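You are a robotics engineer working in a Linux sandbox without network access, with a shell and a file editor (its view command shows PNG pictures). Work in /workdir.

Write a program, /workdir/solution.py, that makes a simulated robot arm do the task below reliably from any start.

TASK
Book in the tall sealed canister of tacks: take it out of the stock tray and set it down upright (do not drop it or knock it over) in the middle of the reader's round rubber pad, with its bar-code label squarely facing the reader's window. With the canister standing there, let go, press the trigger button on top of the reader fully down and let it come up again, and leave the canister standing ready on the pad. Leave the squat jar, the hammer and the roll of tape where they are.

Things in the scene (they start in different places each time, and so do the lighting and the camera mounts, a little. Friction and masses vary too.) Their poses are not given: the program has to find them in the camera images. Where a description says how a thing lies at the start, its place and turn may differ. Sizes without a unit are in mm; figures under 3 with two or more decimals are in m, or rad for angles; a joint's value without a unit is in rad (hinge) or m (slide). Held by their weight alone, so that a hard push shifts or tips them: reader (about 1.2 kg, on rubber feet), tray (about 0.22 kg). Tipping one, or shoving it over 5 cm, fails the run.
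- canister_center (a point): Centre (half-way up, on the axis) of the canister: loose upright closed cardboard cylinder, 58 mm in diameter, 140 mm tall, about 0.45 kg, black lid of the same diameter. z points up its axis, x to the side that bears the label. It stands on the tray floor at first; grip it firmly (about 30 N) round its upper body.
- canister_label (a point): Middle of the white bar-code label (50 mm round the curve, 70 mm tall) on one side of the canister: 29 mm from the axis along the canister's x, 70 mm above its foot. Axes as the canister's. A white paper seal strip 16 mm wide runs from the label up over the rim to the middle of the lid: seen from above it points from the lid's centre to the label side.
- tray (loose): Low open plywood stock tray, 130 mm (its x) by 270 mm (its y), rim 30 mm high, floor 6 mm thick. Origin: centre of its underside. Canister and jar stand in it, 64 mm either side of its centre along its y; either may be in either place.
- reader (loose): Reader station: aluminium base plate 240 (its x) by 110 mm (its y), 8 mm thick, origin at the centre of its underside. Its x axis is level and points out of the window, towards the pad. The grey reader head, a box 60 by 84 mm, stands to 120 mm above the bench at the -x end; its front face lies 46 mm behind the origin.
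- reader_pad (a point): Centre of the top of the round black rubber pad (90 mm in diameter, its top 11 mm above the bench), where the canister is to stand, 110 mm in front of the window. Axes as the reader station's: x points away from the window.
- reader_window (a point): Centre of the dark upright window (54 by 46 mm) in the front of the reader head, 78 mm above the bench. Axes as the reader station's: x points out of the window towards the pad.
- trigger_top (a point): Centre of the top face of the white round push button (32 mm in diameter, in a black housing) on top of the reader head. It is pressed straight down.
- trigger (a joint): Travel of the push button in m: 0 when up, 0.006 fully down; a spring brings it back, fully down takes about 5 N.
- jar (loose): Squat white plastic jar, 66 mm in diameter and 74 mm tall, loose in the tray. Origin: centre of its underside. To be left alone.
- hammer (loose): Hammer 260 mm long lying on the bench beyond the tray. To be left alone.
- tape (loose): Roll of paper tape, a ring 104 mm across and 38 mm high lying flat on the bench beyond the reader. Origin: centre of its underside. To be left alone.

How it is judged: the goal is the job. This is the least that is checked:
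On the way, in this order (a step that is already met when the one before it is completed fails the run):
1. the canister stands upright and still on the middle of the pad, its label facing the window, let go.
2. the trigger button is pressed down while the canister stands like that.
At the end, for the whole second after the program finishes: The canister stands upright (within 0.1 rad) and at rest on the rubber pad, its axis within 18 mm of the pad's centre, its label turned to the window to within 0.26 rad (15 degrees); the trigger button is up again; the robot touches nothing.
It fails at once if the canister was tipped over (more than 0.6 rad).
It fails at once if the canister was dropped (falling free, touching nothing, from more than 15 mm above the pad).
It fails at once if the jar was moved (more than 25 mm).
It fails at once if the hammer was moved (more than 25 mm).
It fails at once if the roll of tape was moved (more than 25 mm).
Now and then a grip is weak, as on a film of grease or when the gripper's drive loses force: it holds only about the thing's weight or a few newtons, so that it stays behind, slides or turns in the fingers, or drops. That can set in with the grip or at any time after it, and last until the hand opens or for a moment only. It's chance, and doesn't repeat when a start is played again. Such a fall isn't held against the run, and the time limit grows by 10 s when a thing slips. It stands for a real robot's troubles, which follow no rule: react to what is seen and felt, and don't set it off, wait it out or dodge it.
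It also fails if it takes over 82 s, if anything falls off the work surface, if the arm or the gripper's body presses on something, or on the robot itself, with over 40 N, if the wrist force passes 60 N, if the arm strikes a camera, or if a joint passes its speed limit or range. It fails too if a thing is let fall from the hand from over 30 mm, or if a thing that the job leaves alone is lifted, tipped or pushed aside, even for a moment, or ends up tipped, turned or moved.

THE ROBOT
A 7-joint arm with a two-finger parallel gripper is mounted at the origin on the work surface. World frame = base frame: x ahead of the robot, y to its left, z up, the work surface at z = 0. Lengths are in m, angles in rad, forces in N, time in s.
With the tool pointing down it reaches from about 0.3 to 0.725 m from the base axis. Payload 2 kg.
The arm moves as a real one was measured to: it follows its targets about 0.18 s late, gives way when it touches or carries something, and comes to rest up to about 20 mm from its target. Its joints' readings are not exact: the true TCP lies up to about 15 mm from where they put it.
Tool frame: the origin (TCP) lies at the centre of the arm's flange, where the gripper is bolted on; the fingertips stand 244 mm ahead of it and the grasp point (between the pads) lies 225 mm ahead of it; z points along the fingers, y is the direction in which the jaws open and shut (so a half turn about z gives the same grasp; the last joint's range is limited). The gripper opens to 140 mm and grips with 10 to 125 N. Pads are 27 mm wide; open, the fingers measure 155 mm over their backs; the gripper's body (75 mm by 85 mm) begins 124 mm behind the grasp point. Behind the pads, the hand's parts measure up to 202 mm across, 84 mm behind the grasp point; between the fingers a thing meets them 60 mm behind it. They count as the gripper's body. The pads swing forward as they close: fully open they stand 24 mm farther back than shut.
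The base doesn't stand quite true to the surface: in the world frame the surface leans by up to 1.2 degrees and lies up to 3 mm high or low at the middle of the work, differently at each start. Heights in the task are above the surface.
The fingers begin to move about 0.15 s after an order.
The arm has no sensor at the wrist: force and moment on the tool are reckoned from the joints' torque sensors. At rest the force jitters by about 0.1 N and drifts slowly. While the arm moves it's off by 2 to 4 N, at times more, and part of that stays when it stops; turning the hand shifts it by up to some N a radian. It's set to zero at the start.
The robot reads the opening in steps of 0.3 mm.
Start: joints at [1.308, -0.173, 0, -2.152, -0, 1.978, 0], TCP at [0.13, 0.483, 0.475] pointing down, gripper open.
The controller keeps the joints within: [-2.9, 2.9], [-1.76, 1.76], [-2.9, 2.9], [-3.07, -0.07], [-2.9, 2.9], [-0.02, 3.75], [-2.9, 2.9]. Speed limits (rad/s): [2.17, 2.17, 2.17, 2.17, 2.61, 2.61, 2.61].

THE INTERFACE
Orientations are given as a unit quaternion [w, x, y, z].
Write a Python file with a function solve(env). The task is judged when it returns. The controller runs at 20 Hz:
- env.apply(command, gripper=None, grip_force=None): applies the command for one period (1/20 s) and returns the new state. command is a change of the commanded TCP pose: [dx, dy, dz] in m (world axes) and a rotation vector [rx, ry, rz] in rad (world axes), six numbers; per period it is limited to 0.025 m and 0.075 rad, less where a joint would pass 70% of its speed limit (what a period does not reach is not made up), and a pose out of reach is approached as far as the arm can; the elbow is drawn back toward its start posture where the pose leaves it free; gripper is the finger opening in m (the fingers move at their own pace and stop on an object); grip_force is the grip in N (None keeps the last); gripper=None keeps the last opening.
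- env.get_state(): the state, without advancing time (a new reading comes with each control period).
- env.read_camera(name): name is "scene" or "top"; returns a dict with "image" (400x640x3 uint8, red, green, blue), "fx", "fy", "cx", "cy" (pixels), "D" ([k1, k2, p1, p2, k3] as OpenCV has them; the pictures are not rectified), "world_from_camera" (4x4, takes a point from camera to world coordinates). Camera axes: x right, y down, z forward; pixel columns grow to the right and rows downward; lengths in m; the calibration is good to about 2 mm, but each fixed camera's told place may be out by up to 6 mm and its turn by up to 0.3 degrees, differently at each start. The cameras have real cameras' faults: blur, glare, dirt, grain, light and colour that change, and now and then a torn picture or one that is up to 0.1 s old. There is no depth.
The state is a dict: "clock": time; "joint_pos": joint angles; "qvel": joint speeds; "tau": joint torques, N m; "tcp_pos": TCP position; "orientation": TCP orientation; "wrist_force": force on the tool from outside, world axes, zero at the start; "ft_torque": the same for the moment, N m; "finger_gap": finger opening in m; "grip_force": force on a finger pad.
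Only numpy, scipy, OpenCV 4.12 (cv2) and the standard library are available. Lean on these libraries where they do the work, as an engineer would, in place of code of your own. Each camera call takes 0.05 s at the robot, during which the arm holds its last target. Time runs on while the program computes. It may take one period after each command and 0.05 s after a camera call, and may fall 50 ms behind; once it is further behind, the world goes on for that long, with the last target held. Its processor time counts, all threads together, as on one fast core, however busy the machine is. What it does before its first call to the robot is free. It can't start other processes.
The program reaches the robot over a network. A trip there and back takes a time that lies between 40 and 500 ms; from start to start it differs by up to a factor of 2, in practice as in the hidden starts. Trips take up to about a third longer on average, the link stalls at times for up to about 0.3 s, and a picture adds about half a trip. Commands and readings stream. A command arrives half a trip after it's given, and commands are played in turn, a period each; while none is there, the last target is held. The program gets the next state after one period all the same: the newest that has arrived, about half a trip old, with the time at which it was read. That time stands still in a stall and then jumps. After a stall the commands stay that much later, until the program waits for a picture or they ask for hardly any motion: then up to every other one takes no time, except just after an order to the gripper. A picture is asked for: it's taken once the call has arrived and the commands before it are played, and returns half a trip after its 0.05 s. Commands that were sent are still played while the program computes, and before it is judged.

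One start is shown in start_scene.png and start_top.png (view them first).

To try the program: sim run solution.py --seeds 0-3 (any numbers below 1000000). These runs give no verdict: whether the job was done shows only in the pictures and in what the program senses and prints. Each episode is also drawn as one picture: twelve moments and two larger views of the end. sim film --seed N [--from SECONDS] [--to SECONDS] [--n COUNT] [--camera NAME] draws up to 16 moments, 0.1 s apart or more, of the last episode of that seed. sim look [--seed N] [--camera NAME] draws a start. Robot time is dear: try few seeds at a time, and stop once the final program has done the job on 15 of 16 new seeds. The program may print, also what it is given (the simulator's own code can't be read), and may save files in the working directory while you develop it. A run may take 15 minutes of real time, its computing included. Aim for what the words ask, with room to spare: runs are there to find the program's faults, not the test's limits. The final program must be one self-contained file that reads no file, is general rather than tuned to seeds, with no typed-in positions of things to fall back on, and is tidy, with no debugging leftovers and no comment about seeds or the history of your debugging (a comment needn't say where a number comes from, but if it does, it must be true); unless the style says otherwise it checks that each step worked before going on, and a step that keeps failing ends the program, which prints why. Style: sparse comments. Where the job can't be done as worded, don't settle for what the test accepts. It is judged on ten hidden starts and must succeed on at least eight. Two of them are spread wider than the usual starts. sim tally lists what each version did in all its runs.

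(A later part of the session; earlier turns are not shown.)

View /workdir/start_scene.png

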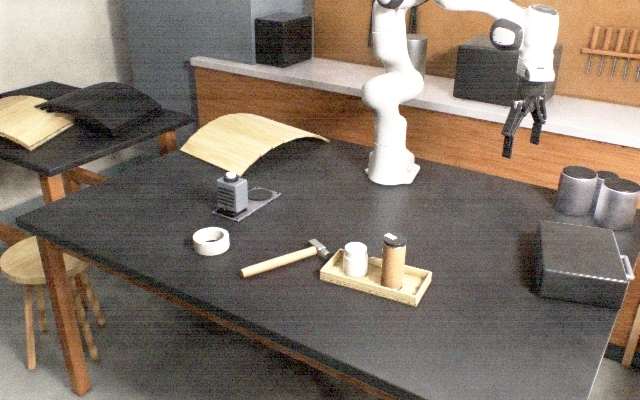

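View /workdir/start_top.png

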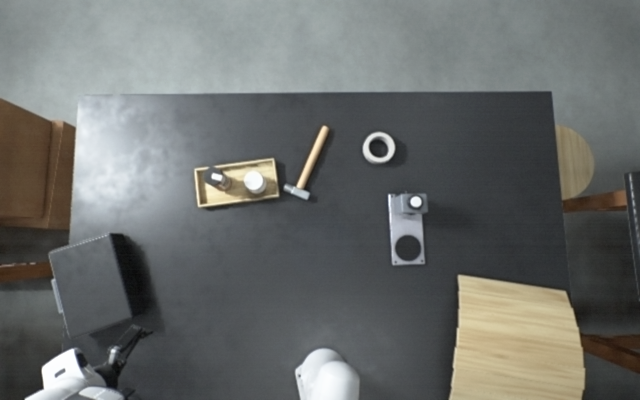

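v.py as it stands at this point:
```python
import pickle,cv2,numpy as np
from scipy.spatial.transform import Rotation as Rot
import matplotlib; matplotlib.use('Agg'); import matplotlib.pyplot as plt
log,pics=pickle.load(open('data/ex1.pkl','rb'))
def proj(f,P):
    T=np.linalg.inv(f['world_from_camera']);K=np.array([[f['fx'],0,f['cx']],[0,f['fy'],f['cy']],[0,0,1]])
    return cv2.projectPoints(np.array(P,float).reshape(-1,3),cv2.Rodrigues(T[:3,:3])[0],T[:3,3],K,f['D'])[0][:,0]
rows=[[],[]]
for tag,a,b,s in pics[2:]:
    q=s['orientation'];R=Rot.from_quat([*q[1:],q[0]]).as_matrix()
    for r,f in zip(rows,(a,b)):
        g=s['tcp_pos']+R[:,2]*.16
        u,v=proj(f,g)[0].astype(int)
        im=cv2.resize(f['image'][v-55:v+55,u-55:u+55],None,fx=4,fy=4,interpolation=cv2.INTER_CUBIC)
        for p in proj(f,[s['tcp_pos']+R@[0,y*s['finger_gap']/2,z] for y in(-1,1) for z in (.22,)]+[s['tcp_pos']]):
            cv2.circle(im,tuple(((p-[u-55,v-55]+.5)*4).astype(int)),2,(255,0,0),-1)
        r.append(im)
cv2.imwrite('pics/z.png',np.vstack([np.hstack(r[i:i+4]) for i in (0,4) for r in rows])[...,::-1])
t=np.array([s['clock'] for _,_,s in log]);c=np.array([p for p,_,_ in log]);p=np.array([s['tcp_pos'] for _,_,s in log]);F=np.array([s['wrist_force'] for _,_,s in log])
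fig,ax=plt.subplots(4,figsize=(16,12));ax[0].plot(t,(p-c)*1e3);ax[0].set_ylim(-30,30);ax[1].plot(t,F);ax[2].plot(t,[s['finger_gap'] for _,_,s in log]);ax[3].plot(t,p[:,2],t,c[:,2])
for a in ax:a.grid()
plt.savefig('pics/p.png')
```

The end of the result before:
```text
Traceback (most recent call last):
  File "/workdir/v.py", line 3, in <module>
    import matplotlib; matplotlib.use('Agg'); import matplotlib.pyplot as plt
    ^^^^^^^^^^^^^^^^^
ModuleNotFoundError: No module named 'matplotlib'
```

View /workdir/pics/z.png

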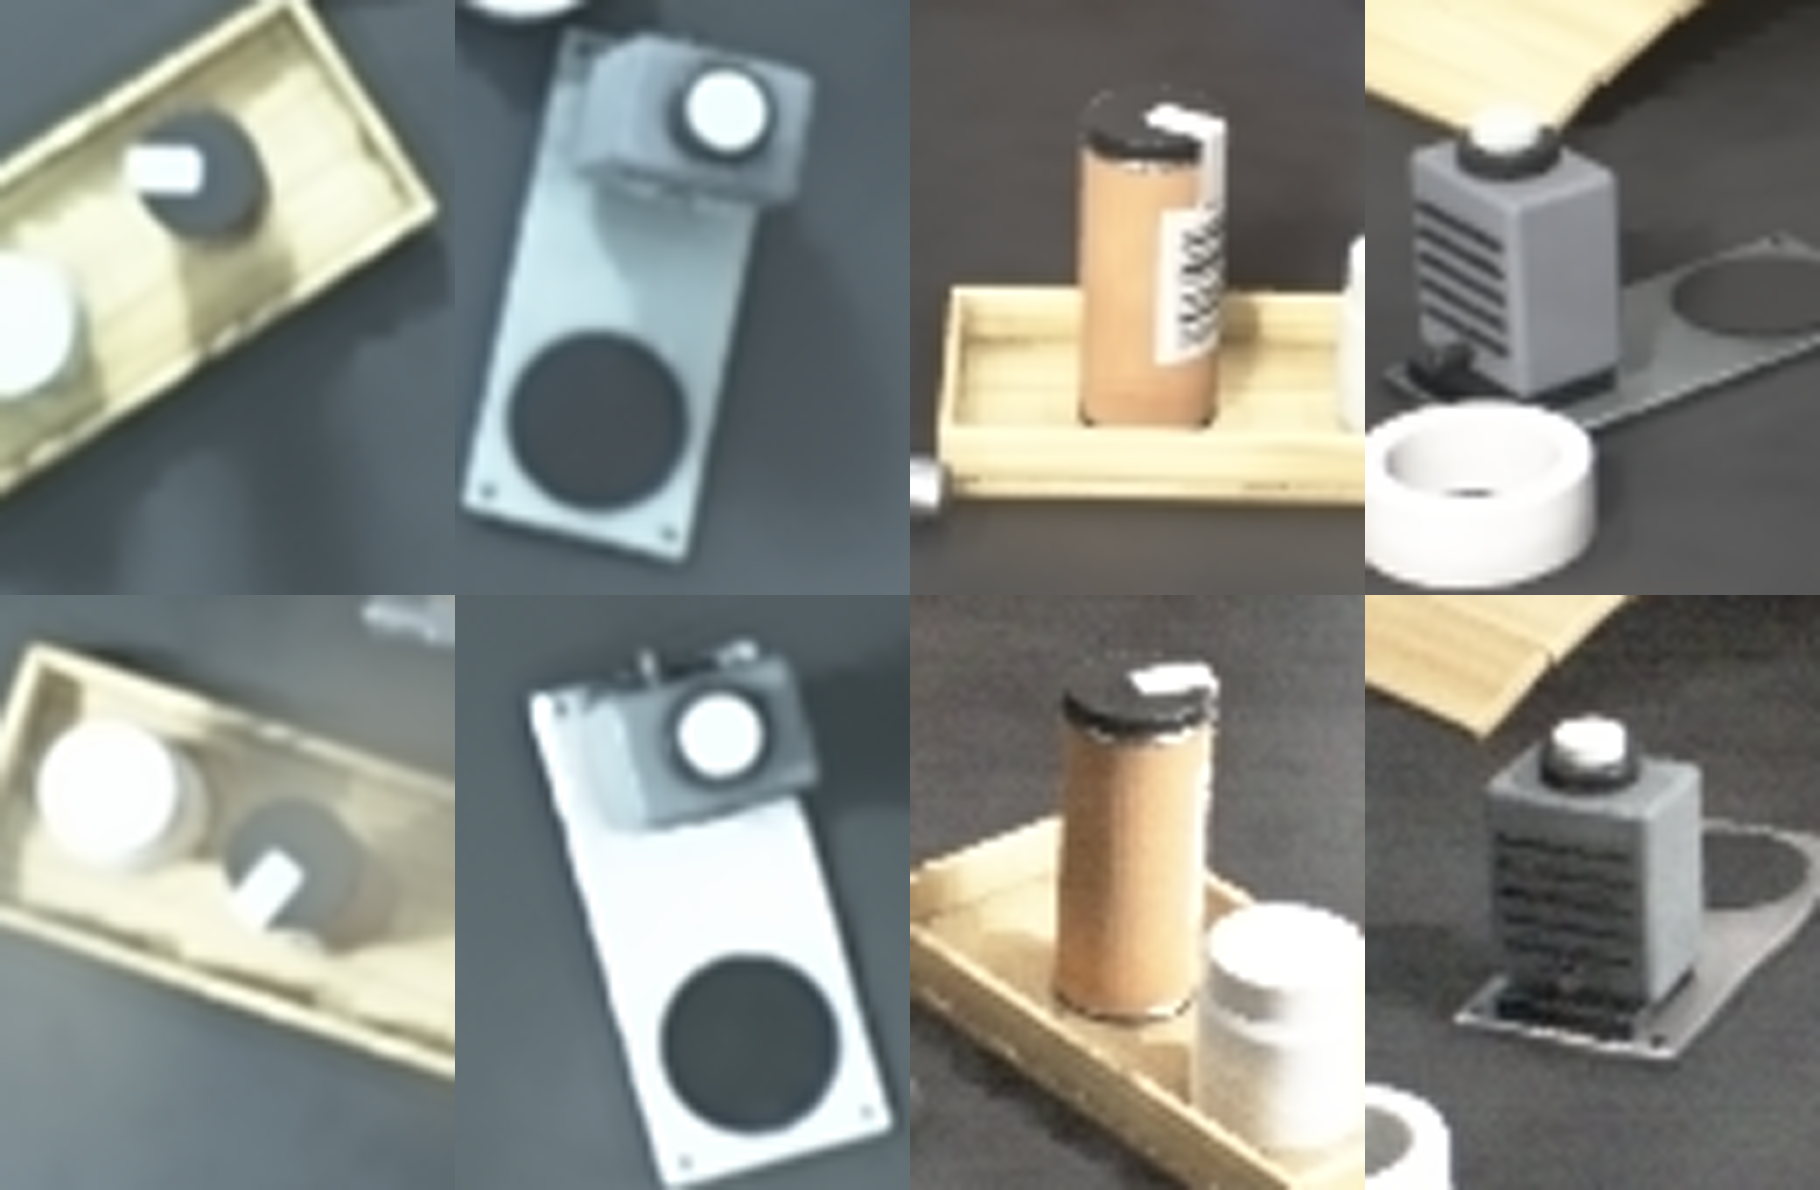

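```bash
cd /workdir; cat > plot.py <<'E'
import cv2,numpy as np
def plot(fn,t,panels,W=1600,H=260):
    ims=[]
    for name,Y,lim in panels:
        Y=np.array(Y,float).reshape(len(t),-1); lo,hi=lim or (Y.min(),Y.max()+1e-9)
        im=np.full((H,W,3),255,np.uint8)
        X=lambda t_:(50+(t_-t[0])/(t[-1]-t[0])*(W-60))
        for v in np.linspace(lo,hi,7):
            y=int(H-15-(v-lo)/(hi-lo)*(H-30));cv2.line(im,(50,y),(W,y),(220,)*3);cv2.putText(im,'%.3g'%v,(0,y),0,.4,0)
        for v in range(int(t[0])+1,int(t[-1])+1):
            cv2.line(im,(int(X(v)),0),(int(X(v)),H),(230,)*3);cv2.putText(im,str(v),(int(X(v)),H-3),0,.35,0)
        for y,c in zip(Y.T,[(0,0,255),(0,160,0),(255,0,0),(0,0,0)]):
            cv2.polylines(im,[np.c_[X(t),H-15-(y-lo)/(hi-lo)*(H-30)].astype(np.int32)],False,c)
        cv2.putText(im,name,(60,14),0,.5,0);ims.append(im)
    cv2.imwrite(fn,np.vstack(ims))
E
sed -i '/matplotlib/d;/^fig,ax/,$d' v.py; cat >> v.py <<'E'
from plot import plot
plot('pics/p.png',t,[('err',(p-c)*1e3,(-30,30)),('F',F,(-10,20)),('gap',[s['finger_gap'] for _,_,s in log],None),('z',np.c_[p[:,2],c[:,2]],None)])
for i in range(len(t)):
    if 29.5<t[i]<32: print(round(t[i],2),round(c[i,2],4),p[i].round(4),F[i].round(1))
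E
python3 v.py
```

View /workdir/pics/z.png

View /workdir/pics/p.png

```text
29.53 0.269 [ 0.3688 -0.0016  0.2851] [ 0.9 -0.4 -0.8]
29.58 0.268 [ 0.3689 -0.0016  0.2843] [ 0.8 -0.4 -0.3]
29.64 0.267 [ 0.369  -0.0016  0.283 ] [ 2.6 -1.5 -1.8]
29.68 0.266 [ 0.369  -0.0017  0.2822] [ 3.1 -0.9 -1.1]
29.73 0.265 [ 0.3691 -0.0017  0.2811] [ 2.7 -0.4 -0.5]
29.78 0.264 [ 0.3691 -0.0017  0.2801] [1.3 0.3 0.2]
29.83 0.263 [ 0.3691 -0.0017  0.2791] [ 2.4 -0.3 -0.1]
29.89 0.262 [ 0.3691 -0.0017  0.278 ] [ 1.   0.2 -0.5]
29.93 0.261 [ 0.3691 -0.0017  0.2771] [ 1.5 -1.   0.1]
29.99 0.26 [ 0.3691 -0.0017  0.276 ] [ 2.3 -0.9  0. ]
30.03 0.259 [ 0.3691 -0.0017  0.2752] [ 3.  -1.8  0.1]
30.09 0.258 [ 0.3691 -0.0017  0.274 ] [ 2.3 -1.9 -0. ]
30.13 0.257 [ 0.3691 -0.0017  0.2732] [ 2.4 -0.4  0.7]
30.15 0.256 [ 0.3691 -0.0017  0.2729] [ 2.7 -0.7  0.4]
30.15 0.255 [ 0.3691 -0.0017  0.2729] [ 2.7 -0.7  0.4]
30.15 0.254 [ 0.3691 -0.0017  0.2729] [ 2.7 -0.7  0.4]
30.32 0.253 [ 0.3692 -0.0017  0.2694] [ 2.8 -1.9 -0.3]
30.37 0.252 [ 0.3692 -0.0017  0.2685] [ 3.2 -1.1 -1.2]
30.44 0.251 [ 0.3692 -0.0017  0.267 ] [ 3.2 -1.7 -0.3]
30.48 0.25 [ 0.3692 -0.0017  0.2662] [ 3.  -1.2 -0.1]
30.52 0.249 [ 0.3692 -0.0017  0.2654] [ 2.4 -2.2 -0. ]
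30.58 0.248 [ 0.3692 -0.0017  0.2642] [ 2.4 -1.7  0.2]
30.62 0.247 [ 0.3692 -0.0017  0.2634] [ 2.1 -1.4 -0.5]
30.68 0.246 [ 0.3693 -0.0017  0.2622] [ 1.8 -0.8  0.3]
30.72 0.245 [ 0.3693 -0.0017  0.2616] [ 2.1 -1.   0.5]
30.78 0.244 [ 0.3693 -0.0017  0.2602] [ 3.1 -1.3  0.4]
30.82 0.243 [ 0.3693 -0.0017  0.2594] [ 2.3 -1.1  1.5]
30.88 0.242 [ 0.3693 -0.0017  0.2584] [ 1.7 -2.2  1.1]
30.92 0.241 [ 0.3693 -0.0017  0.2574] [ 1.4 -1.7  0.6]
30.97 0.24 [ 0.3693 -0.0017  0.2566] [ 1.3 -1.5 -0.8]
31.03 0.239 [ 0.3693 -0.0017  0.2553] [ 2.7 -2.5 -0.8]
31.08 0.238 [ 0.3694 -0.0017  0.2543] [ 1.7 -1.2 -0. ]
31.12 0.237 [ 0.3694 -0.0017  0.2534] [ 2.6 -1.2  0.1]
31.18 0.236 [ 0.3694 -0.0017  0.2523] [ 3.  -1.1 -0.4]
31.24 0.235 [ 0.3694 -0.0017  0.2511] [ 2.9 -1.1 -1.4]
31.28 0.234 [ 0.3694 -0.0017  0.2503] [ 4.1 -1.4 -1. ]
31.34 0.233 [ 0.3694 -0.0017  0.2491] [ 2.  -1.8 -0. ]
31.38 0.232 [ 0.3694 -0.0017  0.2483] [ 2.1 -0.7 -0.7]
31.42 0.231 [ 0.3695 -0.0017  0.2476] [ 2.2 -1.1 -1.1]
31.48 0.23 [ 0.3695 -0.0017  0.2463] [ 2.3 -1.5 -0.1]
31.54 0.229 [ 0.3695 -0.0018  0.2459] [-2.9 -0.5 12.8]
31.59 0.228 [ 0.3695 -0.0017  0.2459] [-3.  -0.9 10.9]
31.63 0.227 [ 0.3695 -0.0017  0.2459] [-3.  -1.4 11.3]
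31.68 0.226 [ 0.3695 -0.0017  0.2459] [-2.8 -1.2 10.8]
31.72 0.225 [ 0.3695 -0.0017  0.2459] [-2.8 -1.1 11. ]
31.79 0.224 [ 0.3695 -0.0017  0.2459] [-2.8 -1.2 11.2]
31.82 0.223 [ 0.3695 -0.0017  0.2459] [-2.7 -1.2 11.4]
31.82 0.222 [ 0.3695 -0.0017  0.2459] [-2.7 -1.2 11.4]
31.82 0.221 [ 0.3695 -0.0017  0.2459] [-2.7 -1.2 11.4]
31.82 0.22 [ 0.3695 -0.0017  0.2459] [-2.7 -1.2 11.4]
```

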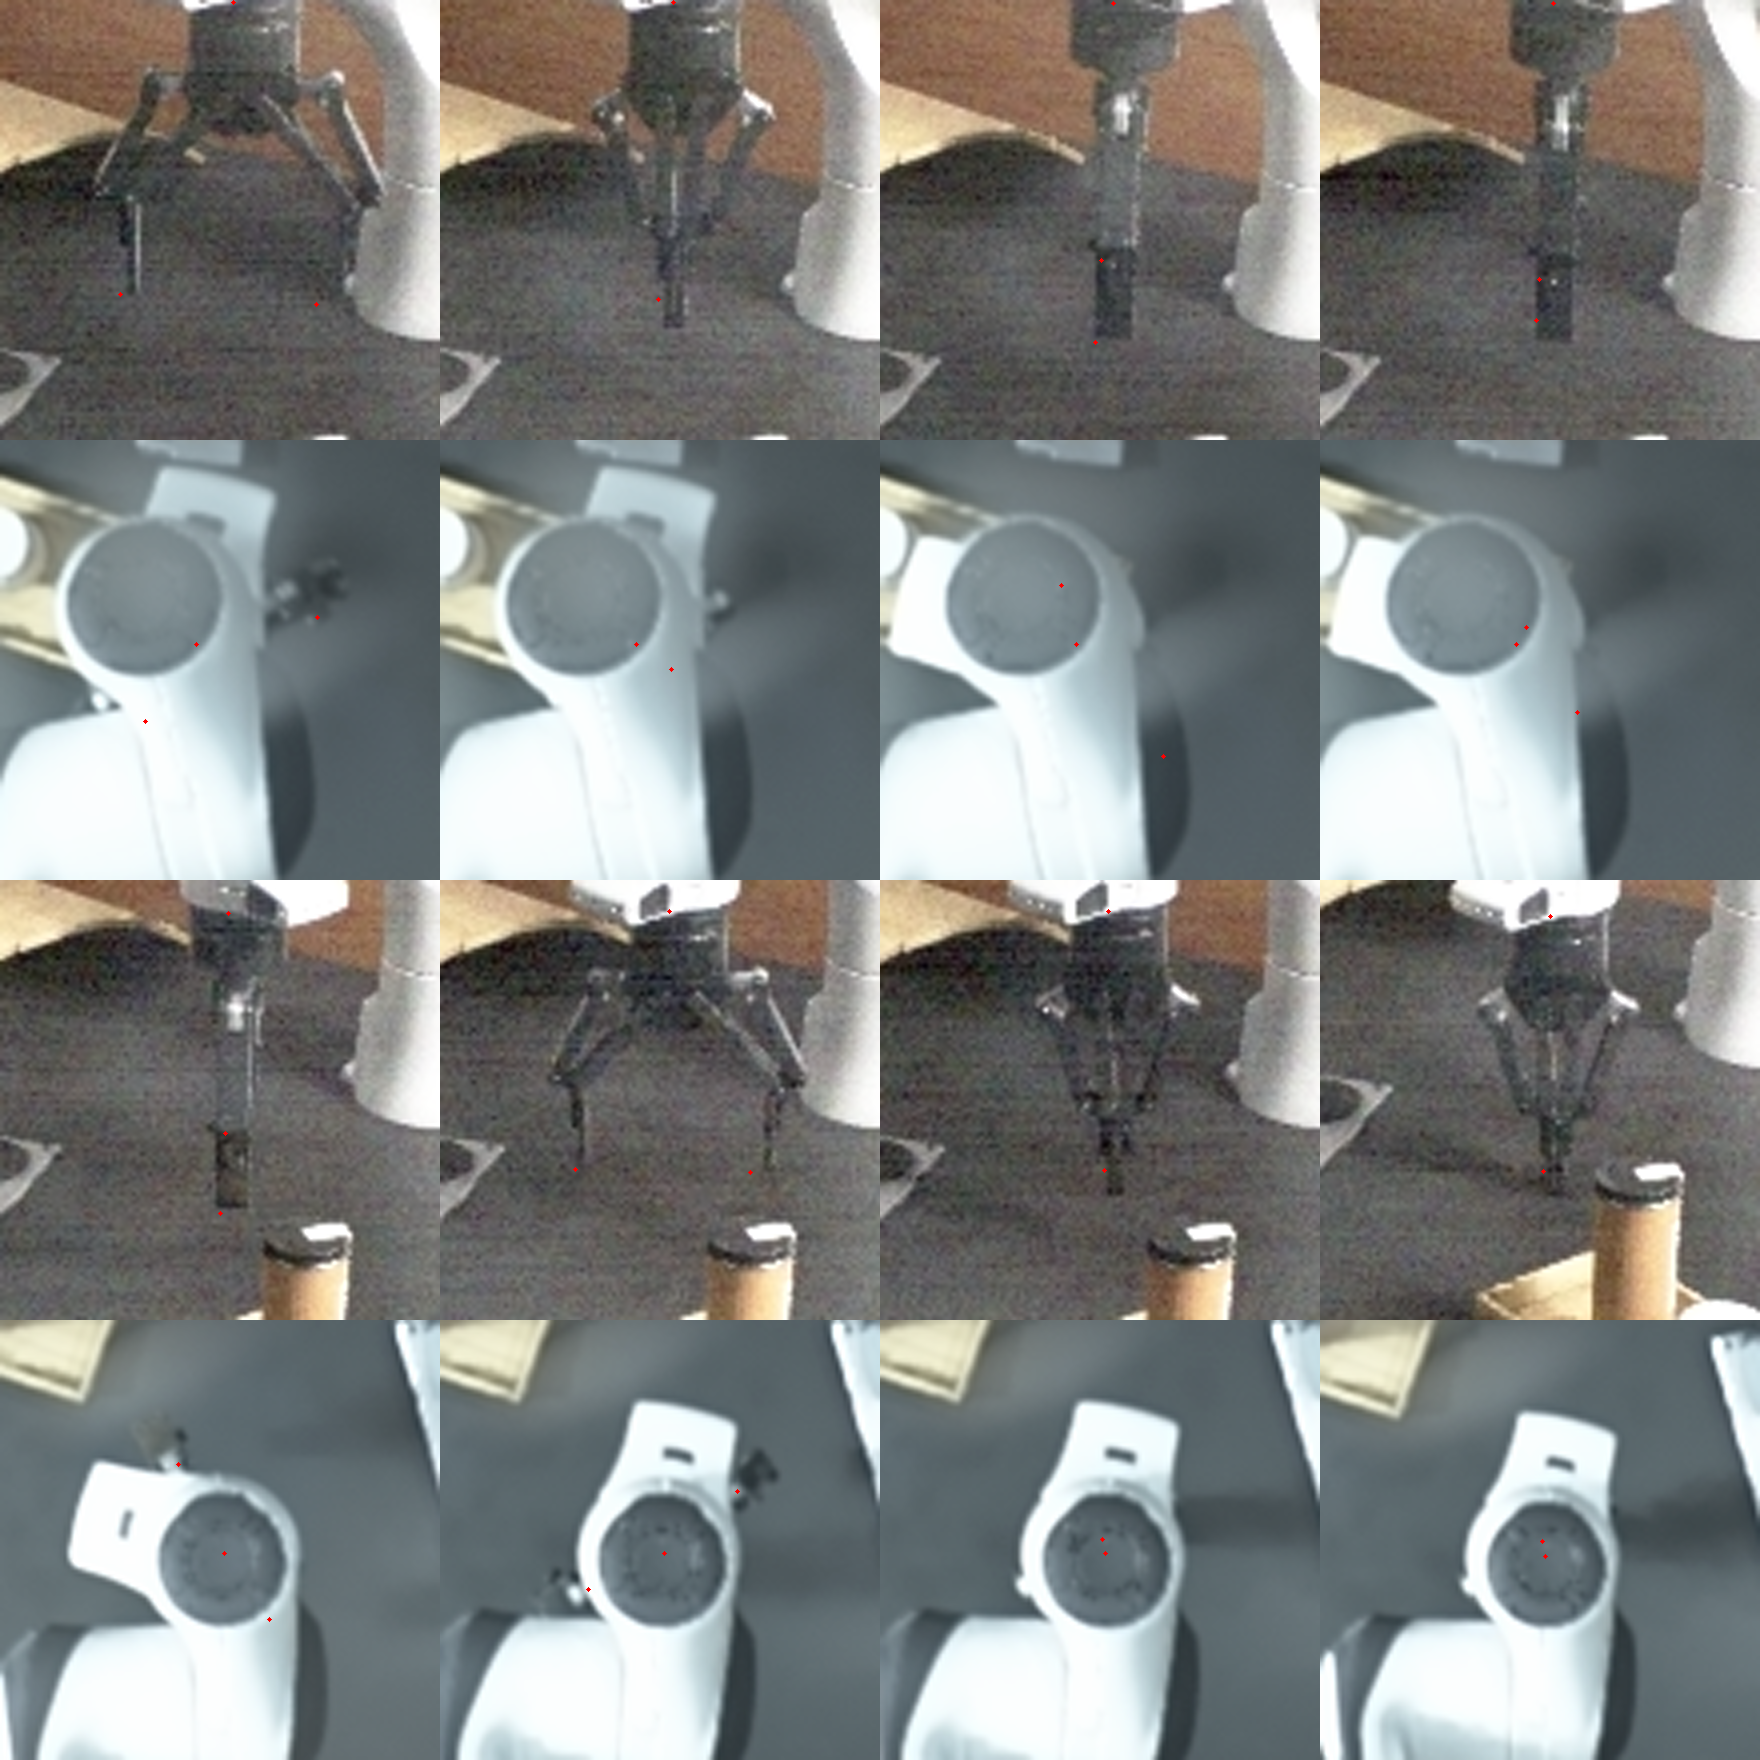

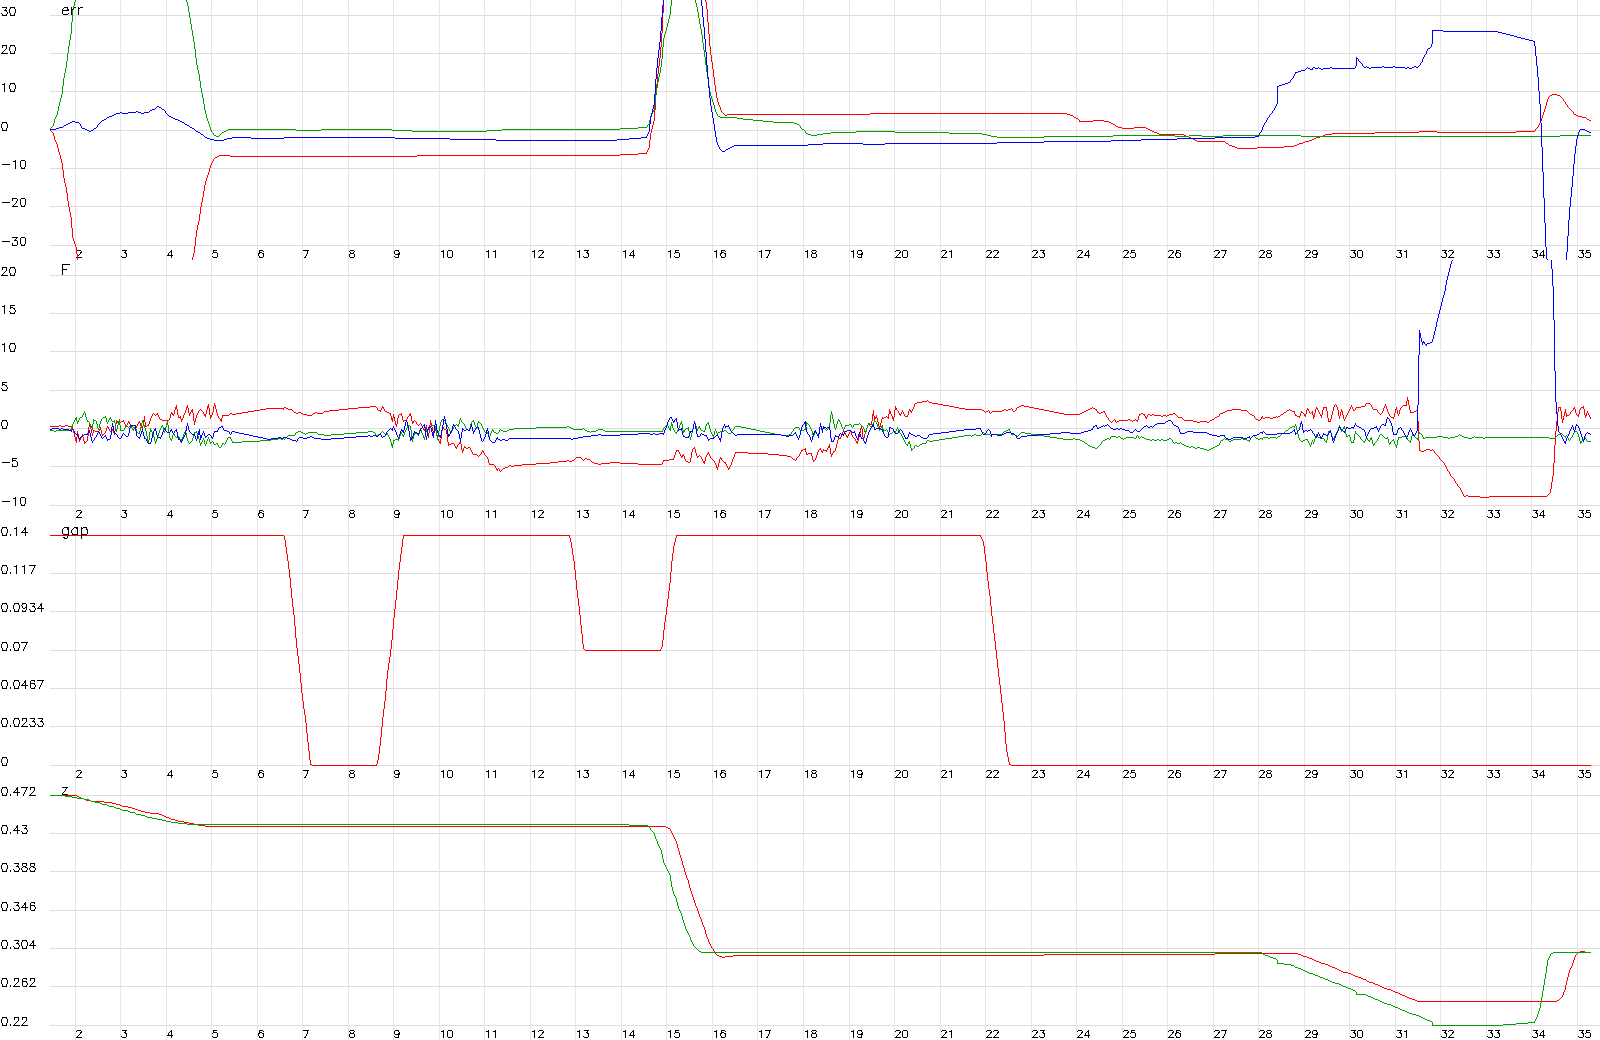

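```bash
cd /workdir; cat > part1.py <<'E'
"""Books the canister in: tray -> reader pad, label to the window, then presses the trigger.

Things are found by fitting rendered models to the two cameras' pictures. The hand is measured in the
same pictures beside each work place, so that camera and joint errors cancel there.
"""
from dataclasses import dataclass

import cv2
import numpy as np
from scipy.ndimage import map_coordinates, maximum_filter
from scipy.optimize import least_squares, minimize
from scipy.spatial.transform import Rotation

CAN_R, CAN_H = 0.029, 0.140
TRAY_FLOOR, TRAY_RIM, TRAY_SLOT = 0.006, 0.030, 0.064
JAR_R, JAR_TOP = 0.033, 0.080
PAD_R, PAD_TOP = 0.045, 0.011
BUTTON_R, BUTTON_TOP, BUTTON_BEHIND_PAD = 0.016, 0.138, 0.140
GRASP_AHEAD, TIP_AHEAD, FULL_GAP = 0.225, 0.244, 0.140
WORK_AREA = (0.20, 0.85, -0.55, 0.55)
UP = np.array([0.0, 0.0, 1.0])


class Failure(Exception):
    pass


def wrap(angle):
    return (angle + np.pi) % (2 * np.pi) - np.pi


def heading(angle):
    return np.stack([np.cos(angle), np.sin(angle)], -1)


def bearing(vector):
    return np.arctan2(vector[1], vector[0])


def blur(image, sigma):
    return cv2.GaussianBlur(image, (0, 0), sigma)


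# ---------------------------------------------------------------- pictures and models

class View:
    """An undistorted picture (the median of several frames) with its projection."""

    def __init__(self, frames):
        first = frames[0]
        K = np.array([[first["fx"], 0, first["cx"]], [0, first["fy"], first["cy"]], [0, 0, 1]])
        stack = np.float32([frame["image"] for frame in frames])
        image = stack.mean(0) if len(frames) < 3 else (stack.sum(0) - stack.max(0) - stack.min(0)) / (len(frames) - 2)
        maps = cv2.initUndistortRectifyMap(K, np.asarray(first["D"]), None, K, image.shape[1::-1], cv2.CV_32FC1)
        self.image = cv2.remap(image, *maps, cv2.INTER_CUBIC, borderMode=cv2.BORDER_REPLICATE)
        pose = np.asarray(first["world_from_camera"])
        self.eye = pose[:3, 3]
        self.P = K @ np.linalg.inv(pose)[:3]

    def project(self, points):
        h = np.asarray(points) @ self.P[:, :3].T + self.P[:, 3]
        return h[..., :2] / h[..., 2:]

    def plan(self, height, cell):
        """Grey picture of the work area at a height; columns run along x, rows along y."""
        x0, x1, y0, y1 = WORK_AREA
        H = self.P @ [[cell, 0, x0], [0, cell, y0], [0, 0, height], [0, 0, 1]]
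        size = int((x1 - x0) / cell), int((y1 - y0) / cell)
        return cv2.warpPerspective(self.image.mean(2), H, size, flags=cv2.INTER_LINEAR | cv2.WARP_INVERSE_MAP,
                                   borderMode=cv2.BORDER_REPLICATE)

    def window(self, parts, margin, shift=(0, 0)):
        pixels = self.project(np.vstack([points for points, _ in parts])) + shift
        size = self.image.shape[1::-1]
        low = np.clip(np.floor(pixels.min(0) - margin), 0, np.subtract(size, 1))
        high = np.clip(np.ceil(pixels.max(0) + margin), low + 1, size)
        return (*low.astype(int), *high.astype(int))

    def crop(self, window):
        return self.image[window[1]:window[3], window[0]:window[2]]

    def render(self, parts, window, shift=(0, 0), fine=4):
        """Soft mask per region (0 is the background) of convex parts painted in turn."""
        w, h = window[2] - window[0], window[3] - window[1]
        canvas = np.zeros((h * fine, w * fine), np.uint8)
        for points, region in parts:
            pixels = (self.project(points) + shift - window[:2] + 0.5) * fine - 0.5
            cv2.fillConvexPoly(canvas, cv2.convexHull(np.int32(np.round(pixels * 16))), region, shift=4)
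        regions = range(max(region for _, region in parts) + 1)
        return [blur(cv2.resize(np.float32(canvas == k), (w, h), interpolation=cv2.INTER_AREA), 0.6) for k in regions]


def cylinder(centre, radius, low, high, arc=(0, 2 * np.pi), count=24):
    ring = np.asarray(centre)[:2] + radius * heading(np.linspace(*arc, count))
    return np.vstack([np.c_[ring, np.full(count, z)] for z in (low, high)])


def box(centre, yaw, xs, ys, zs):
    corners = np.array([(x, y, z) for x in xs for y in ys for z in zs])
    return Rotation.from_rotvec(yaw * UP).apply(corners) + [centre[0], centre[1], 0]


CANISTER_COLOURS = np.float32([[110, 105, 95], [200, 150, 100], [235] * 3, [45] * 3, [60] * 3, [250] * 3])
READER_COLOURS = np.float32([[v] * 3 for v in (75, 110, 65, 110, 150, 40, 250)])


def canister_model(view, xy, yaw, foot):
    top = foot + CAN_H
    facing = bearing(view.eye[:2] - xy)

    def patch(half_width, low, high):
        ends = wrap(yaw - facing) + np.linspace(-half_width, half_width, 7) / CAN_R
        ends = facing + np.clip(ends, -np.pi / 2, np.pi / 2)
        return [(cylinder(xy, CAN_R, low, high, arc, 2), 2) for arc in zip(ends, ends[1:]) if arc[1] > arc[0]]

    return [(cylinder(xy, CAN_R, foot + 0.04, top), 1),
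            (cylinder(xy, CAN_R, top - 0.010, top), 3),
            *patch(0.025, foot + 0.04, foot + 0.105),
            *patch(0.008, foot + 0.105, top),
            (cylinder(xy, CAN_R, top, top), 4),
            (box(xy, yaw, (0, CAN_R + 0.001), (-0.008, 0.008), (top,)), 5)]


def reader_model(pad, yaw, button):
    head = (-0.030, 0.030), (-0.042, 0.042)
    return [(box(pad, yaw, (-0.184, 0.056), (-0.055, 0.055), (0.002, 0.008)), 1),
            (cylinder(pad, PAD_R, 0.008, PAD_TOP), 2),
            (box(button, yaw, *head, (0.008, 0.120)), 3),
            (box(button, yaw, *head, (0.120,)), 4),
            (cylinder(button, 0.022, 0.120, 0.130), 5),
            (cylinder(button, BUTTON_R, 0.130, BUTTON_TOP), 6)]


def misfit(image, masks):
    """What is left of a picture once each region is given its own smoothly varying colour."""
    model = np.zeros_like(image)
    for mask in masks:
        weight = mask ** 3
        mean = np.tensordot(weight, image, 2) / (weight.sum() + 1e-6)
        colour = (blur(image * weight[..., None], 3) + 0.003 * mean) / (blur(weight, 3)[..., None] + 0.003)
        model += mask[..., None] * colour
    return (image - model).ravel()


def refine(residuals, start, steps):
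    """Robust least squares with difference steps coarse enough for rendered pictures."""
    start, steps = np.asarray(start, float), np.asarray(steps, float)

    def scaled(u):
        return residuals(start + u * steps).astype(float)

    def jacobian(u):
        return np.stack([(scaled(u + d) - scaled(u - d)) / 2 for d in np.eye(len(u))], 1)

    fit = least_squares(scaled, np.zeros(len(start)), jacobian, loss="soft_l1", f_scale=30, max_nfev=7, xtol=0.02,
                        ftol=1e-4)
    return start + fit.x * steps


def correlate(image, template, mask=None):
    score = cv2.matchTemplate(image, template, cv2.TM_CCOEFF_NORMED, mask=mask)
    return np.nan_to_num(score, posinf=0, neginf=0)


def best_shift(view, parts, colours, reach=9):
    """Match score and pixel shift of a model in its usual colours."""
    window = view.window(parts, 2)
    masks = view.render(parts, window)
    template = np.tensordot(np.stack(masks, -1), colours, 1)
    area = view.crop(view.window(parts, 2 + reach))
    if area.shape[:2] != (template.shape[0] + 2 * reach, template.shape[1] + 2 * reach):
        return -1.0, np.zeros(2)
    mask = cv2.dilate(np.uint8(masks[0] < 0.5), np.ones((5, 5), np.uint8))
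    _, score, _, place = cv2.minMaxLoc(correlate(area, template, mask))
    return score, np.array(place, float) - reach


def spots(view, height, radius, patterns, count, cell=0.003):
    """Best places (score, xy, pattern index) of round flat patterns f(x, y) lying at a height."""
    n = int(radius / cell)
    y, x = np.mgrid[-n:n + 1, -n:n + 1] * cell
    disc = np.float32(np.hypot(x, y) <= radius)
    plan = blur(view.plan(height, cell), 0.7)
    mean = cv2.filter2D(plan, -1, disc / disc.sum())
    spread = np.sqrt(np.maximum(cv2.filter2D(plan * plan, -1, disc / disc.sum()) - mean ** 2, 0) + 10 ** 2)
    scores = []
    for pattern in patterns:
        template = blur(np.float32(pattern(x, y)), 0.8)
        template = (template - np.average(template, weights=disc)) * disc
        scores.append(cv2.filter2D(plan, -1, template / np.sqrt((template ** 2).sum() * disc.sum())) / spread)
    best, which = np.max(scores, 0), np.argmax(scores, 0)
    peaks = np.argwhere((best == maximum_filter(best, 9)) & (best > 0.3))
    found = [(best[r, c], np.array([WORK_AREA[0] + c * cell, WORK_AREA[2] + r * cell]), which[r, c]) for r, c in peaks]
    return sorted(found, key=lambda spot: -spot[0])[:count]


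# ---------------------------------------------------------------- finding the things

@dataclass
class Reader:
    pad: np.ndarray
    yaw: float
    button: np.ndarray
    shift: np.ndarray  # pixels by which the scene camera disagrees with the top camera here


@dataclass
class Canister:
    xy: np.ndarray
    yaw: float
    foot: float
    shift: np.ndarray


def find_reader(top, scene):
    pads = spots(top, PAD_TOP, 0.055, [lambda x, y: np.hypot(x, y) > PAD_R], 8)
    buttons = spots(top, BUTTON_TOP, 0.024, [lambda x, y: np.hypot(x, y) < BUTTON_R], 12)
    pairs = [(a + b, pad, button) for a, pad, _ in pads for b, button, _ in buttons
             if abs(np.linalg.norm(pad - button) - BUTTON_BEHIND_PAD) < 0.012]
    score, pad, button = max(pairs, key=lambda pair: pair[0], default=(0, None, None))
    print('reader score', score)  #DBG
    if score < 1.1:
        return None
    start = [*pad, bearing(pad - button), *button]
    window = top.window(reader_model(pad, start[2], button), 4)
    p = refine(lambda p: misfit(top.crop(window), top.render(reader_model(p[:2], p[2], p[3:]), window)),
               start, [0.001, 0.001, 0.01, 0.001, 0.001])
    parts = reader_model(p[:2], p[2], p[3:])
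    score, shift = best_shift(scene, parts[2:], READER_COLOURS)
    print('reader scene', score, shift, 'yaw diff', wrap(p[2] - bearing(p[:2] - p[3:])), np.linalg.norm(p[:2] - p[3:]))  #DBG
    if score < 0.4:
        return None
    window = scene.window(parts[3:], 5, shift)
    shift = refine(lambda s: misfit(scene.crop(window), scene.render(parts, window, s)), shift, [0.4, 0.4])
    return Reader(p[:2], p[2], p[3:], shift)


def find_canister(top, scene, foot, near=None):
    """The upright canister with its foot at about the given height, or None."""
    yaws = np.arange(24) * np.pi / 12

    def lid(yaw):
        c, s = heading(yaw)
        return lambda x, y: (c * x + s * y > -0.001) & (abs(c * y - s * x) < 0.009)

    seals = spots(top, foot + CAN_H, CAN_R, [lid(yaw) for yaw in yaws], 20 if near is None else None)
    if near is not None:
        seals = [seal for seal in seals if np.linalg.norm(seal[1] - near) < 0.06][:8]
    matches = []
    for seal_score, xy, k in seals:
        side_score, shift = best_shift(scene, canister_model(scene, xy, yaws[k], foot), CANISTER_COLOURS)
        matches.append((seal_score + side_score, xy, yaws[k], shift))
        matches[-1] += (seal_score,)  #DBG
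    print('can scores', [(round(m[0], 2), round(float(m[4]), 2)) for m in sorted(matches, key=lambda m: -m[0])[:3]]); matches = [m[:4] for m in matches]  #DBG
    score, xy, yaw, shift = max(matches, key=lambda match: match[0], default=(0, None, None, None))
    if score < 1.2:
        return None
    above = top.window(canister_model(top, xy, yaw, foot), 4)
    side = scene.window(canister_model(scene, xy, yaw, foot), 4, shift)
    side = (*side[:3], side[3] - 10)

    def residuals(p):
        return np.r_[misfit(top.crop(above), top.render(canister_model(top, p[:2], p[2], foot), above)),
                     misfit(scene.crop(side), scene.render(canister_model(scene, xy, p[2], foot), side, p[3:]))]

    p = refine(residuals, [*xy, yaw, *shift], [0.001, 0.001, 0.05, 0.4, 0.4])
    shift = p[3:] + scene.project([*xy, foot + CAN_H]) - scene.project([*p[:2], foot + CAN_H])
    return Canister(p[:2], wrap(p[2]), foot, shift)


def find_jar(top, canister):
    """Turns the tray's outline about the canister's place until it fits; the jar has the other place."""
    image = blur(top.image.mean(2), 0.8)
    u = np.linspace(-1, 1, 20)

    def outline(grow):
        a, b = 0.135 + grow, 0.065 + grow
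        return np.array([(x, y, TRAY_RIM) for t in u for x, y in ((a * t, b), (a * t, -b), (a, b * t), (-a, b * t))])

    def contrast(yaw):
        inner, outer = (Rotation.from_rotvec(yaw * UP).apply(outline(grow) + [TRAY_SLOT, 0, 0]) + [*canister.xy, 0]
                        for grow in (-0.012, 0.012))
        inner, outer = (map_coordinates(image, top.project(p).T[::-1], order=1, mode="nearest") for p in (inner, outer))
        return np.mean(np.tanh((inner - outer) / 50))

    return canister.xy + 2 * TRAY_SLOT * heading(max(np.arange(120) * np.pi / 60, key=contrast))


def finger_model(position, rotation, gap):
    """Silhouette of the two finger linkages at a flange pose."""
    swing = np.arcsin(gap / 0.2 - 0.049)
    link = 0.1 * np.array([np.sin(swing), np.cos(swing)])
    inner, outer = np.array([0.0127, 0.072]), np.array([0.0306, 0.066])
    elbow = outer + 0.032 * np.array([np.sin(swing + 0.72), np.cos(swing + 0.72)])
    tip = np.array([gap / 2 + 0.004, inner[1] + link[1] + 0.068])
    bars = [(outer, elbow, 0.006, 0.010), (elbow, outer + link, 0.006, 0.0135), (inner, inner + link, 0.005, 0.018),
            (outer + link, inner + link, 0.006, 0.0135), (tip - [0, 0.06], tip, 0.004, 0.0135),
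            (tip - [-0.006, 0.065], tip - [-0.004, 0.035], 0.004, 0.008)]
    rim = heading(np.arange(8) * np.pi / 4)
    parts = []
    for a, b, radius, half_width in bars:
        outline = np.vstack([a + radius * rim, b + radius * rim])
        points = np.vstack([np.c_[np.full(len(outline), x), outline] for x in (-half_width, half_width)])
        parts += [(rotation.apply(points * [1, side, 1]) + position, 1) for side in (-1, 1)]
    return parts


def change_between(a, b):
    """0..1 per pixel: how surely two crops differ, whatever the exposure, banding and grain."""
    a, b = blur(a, 0.6), blur(b, 0.6)
    difference = a - b * np.median((a + 10) / (b + 10), axis=(0, 1))
    difference -= np.median(difference, axis=1, keepdims=True)
    size = np.sqrt(difference.mean(2) ** 2 + 0.3 * difference.var(2))
    return 1 - np.exp(-(size / (3.5 * np.median(size) + 4)) ** 2)


def find_hand(shots, scene_shift):
    """Offset of the hand as seen from the hand as read, from what changes when the fingers shut.

    shots holds (top, scene, finger model) for the open and the shut hand. Returns the offset and each view's match.
    """
    (*opened, open_parts), (*shut, shut_parts) = shots
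    centre = np.vstack([points for points, _ in open_parts]).mean(0)
    reach, maps = 14, []
    for a, b, shift in zip(opened, shut, (np.zeros(2), scene_shift)):
        window = a.window(open_parts + shut_parts, 4, shift)
        template = abs(a.render(open_parts, window, shift)[1] - a.render(shut_parts, window, shift)[1])
        area = a.window(open_parts + shut_parts, 4 + reach, shift)
        change = np.float32(change_between(a.crop(area), b.crop(area)))
        maps.append((a, correlate(change, template), np.subtract(window[:2], area[:2]) - a.project(centre)))
        DBG.append((change, template, np.subtract(window[:2], area[:2]), maps[-1]))  #DBG

    def scores(offsets):
        return np.array([map_coordinates(match, (view.project(centre + offsets) + origin).T[::-1], mode="nearest")
                         for view, match, origin in maps])

    grid = np.mgrid[-15:16, -15:16, -12:13].reshape(3, -1).T * 0.002
    start = grid[scores(grid).sum(0).argmax()]
    offset = minimize(lambda x: -scores(x[None]).sum(), start, method="Nelder-Mead",
                      options=dict(initial_simplex=start + 0.001 * np.eye(4, 3), xatol=2e-4, fatol=1e-3)).x
    return offset, scores(offset[None])[:, 0]
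DBG = []  #DBG
E
cat > tp.py <<'E'
import pickle,sys,time,numpy as np,cv2
from part1 import *
def over(view,parts,shift=(0,0),S=6,size=70):
    c=(view.project(np.vstack([p for p,_ in parts[-3:]])).mean(0)+shift).astype(int)
    w=view.window(parts,0,shift);c=np.array([w[0]+w[2],w[1]+w[3]])//2
    w=(c[0]-size//2,c[1]-size//2,c[0]+size//2,c[1]+size//2)
    im=cv2.resize(np.clip(view.crop(w),0,255).astype(np.uint8),None,fx=S,fy=S,interpolation=cv2.INTER_CUBIC)
    cv=np.zeros(im.shape[:2],np.uint8)
    for p,r in parts: cv2.fillConvexPoly(cv,cv2.convexHull(np.int32(np.round(((view.project(p)+shift-w[:2]+.5)*S-.5)))),r)
    e=(cv!=np.roll(cv,1,0))|(cv!=np.roll(cv,1,1)); im[e]=(255,0,0); return im
if __name__=='__main__':
  rows=[]
  for n in (0,1):
    d=pickle.load(open(f'data/cap{n}.pkl','rb'))
    for sl in (slice(3,6),slice(0,3)):
        t=time.time();top,sc=View(d['top'][sl]),View(d['scene'][sl]);t1=time.time()
        r=find_reader(top,sc);t2=time.time();c=find_canister(top,sc,.006);t3=time.time();j=find_jar(top,c)
        print(r,c,j,t1-t,t2-t1,t3-t2,time.time()-t3,sep='\n')
    m=reader_model(r.pad,r.yaw,r.button)
    rows.append(np.hstack([over(top,m),over(sc,m,r.shift),over(top,canister_model(top,c.xy,c.yaw,c.foot)),over(sc,canister_model(sc,c.xy,c.yaw,c.foot),c.shift)]))
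  cv2.imwrite('pics/z.png',np.vstack(rows)[...,::-1])
E
OMP_NUM_THREADS=1 python3 tp.py
```

View /workdir/pics/z.png

```text
reader score 1.8618145
reader scene 0.3923819959163666 [-3.  1.] yaw diff -0.0026304446639406898 0.14377084749898256
can scores [(np.float32(1.62), 0.89), (np.float32(1.45), 0.89), (np.float32(1.34), 0.83)]
None
Canister(xy=array([0.4923956 , 0.09314284]), yaw=np.float64(1.4970020792674967), foot=0.006, shift=array([-3.43721614,  2.06948766]))
[0.4283956 0.2039941]
0.6177055835723877
0.6968967914581299
1.8730804920196533
0.05019354820251465
reader score 1.8619729
reader scene 0.3922728896141052 [-3.  1.] yaw diff -0.002535544287279201 0.1437699872012783
can scores [(np.float32(1.62), 0.89), (np.float32(1.45), 0.89), (np.float32(1.35), 0.83)]
None
Canister(xy=array([0.49208269, 0.09291855]), yaw=np.float64(1.4787554367976101), foot=0.006, shift=array([-3.40247223,  2.17676361]))
[0.42808269 0.2037698 ]
0.09506392478942871
0.545588493347168
1.485769510269165
0.030112504959106445
Traceback (most recent call last):
  File "/workdir/tp.py", line 19, in <module>
    m=reader_model(r.pad,r.yaw,r.button)
                   ^^^^^
AttributeError: 'NoneType' object has no attribute 'pad'
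```

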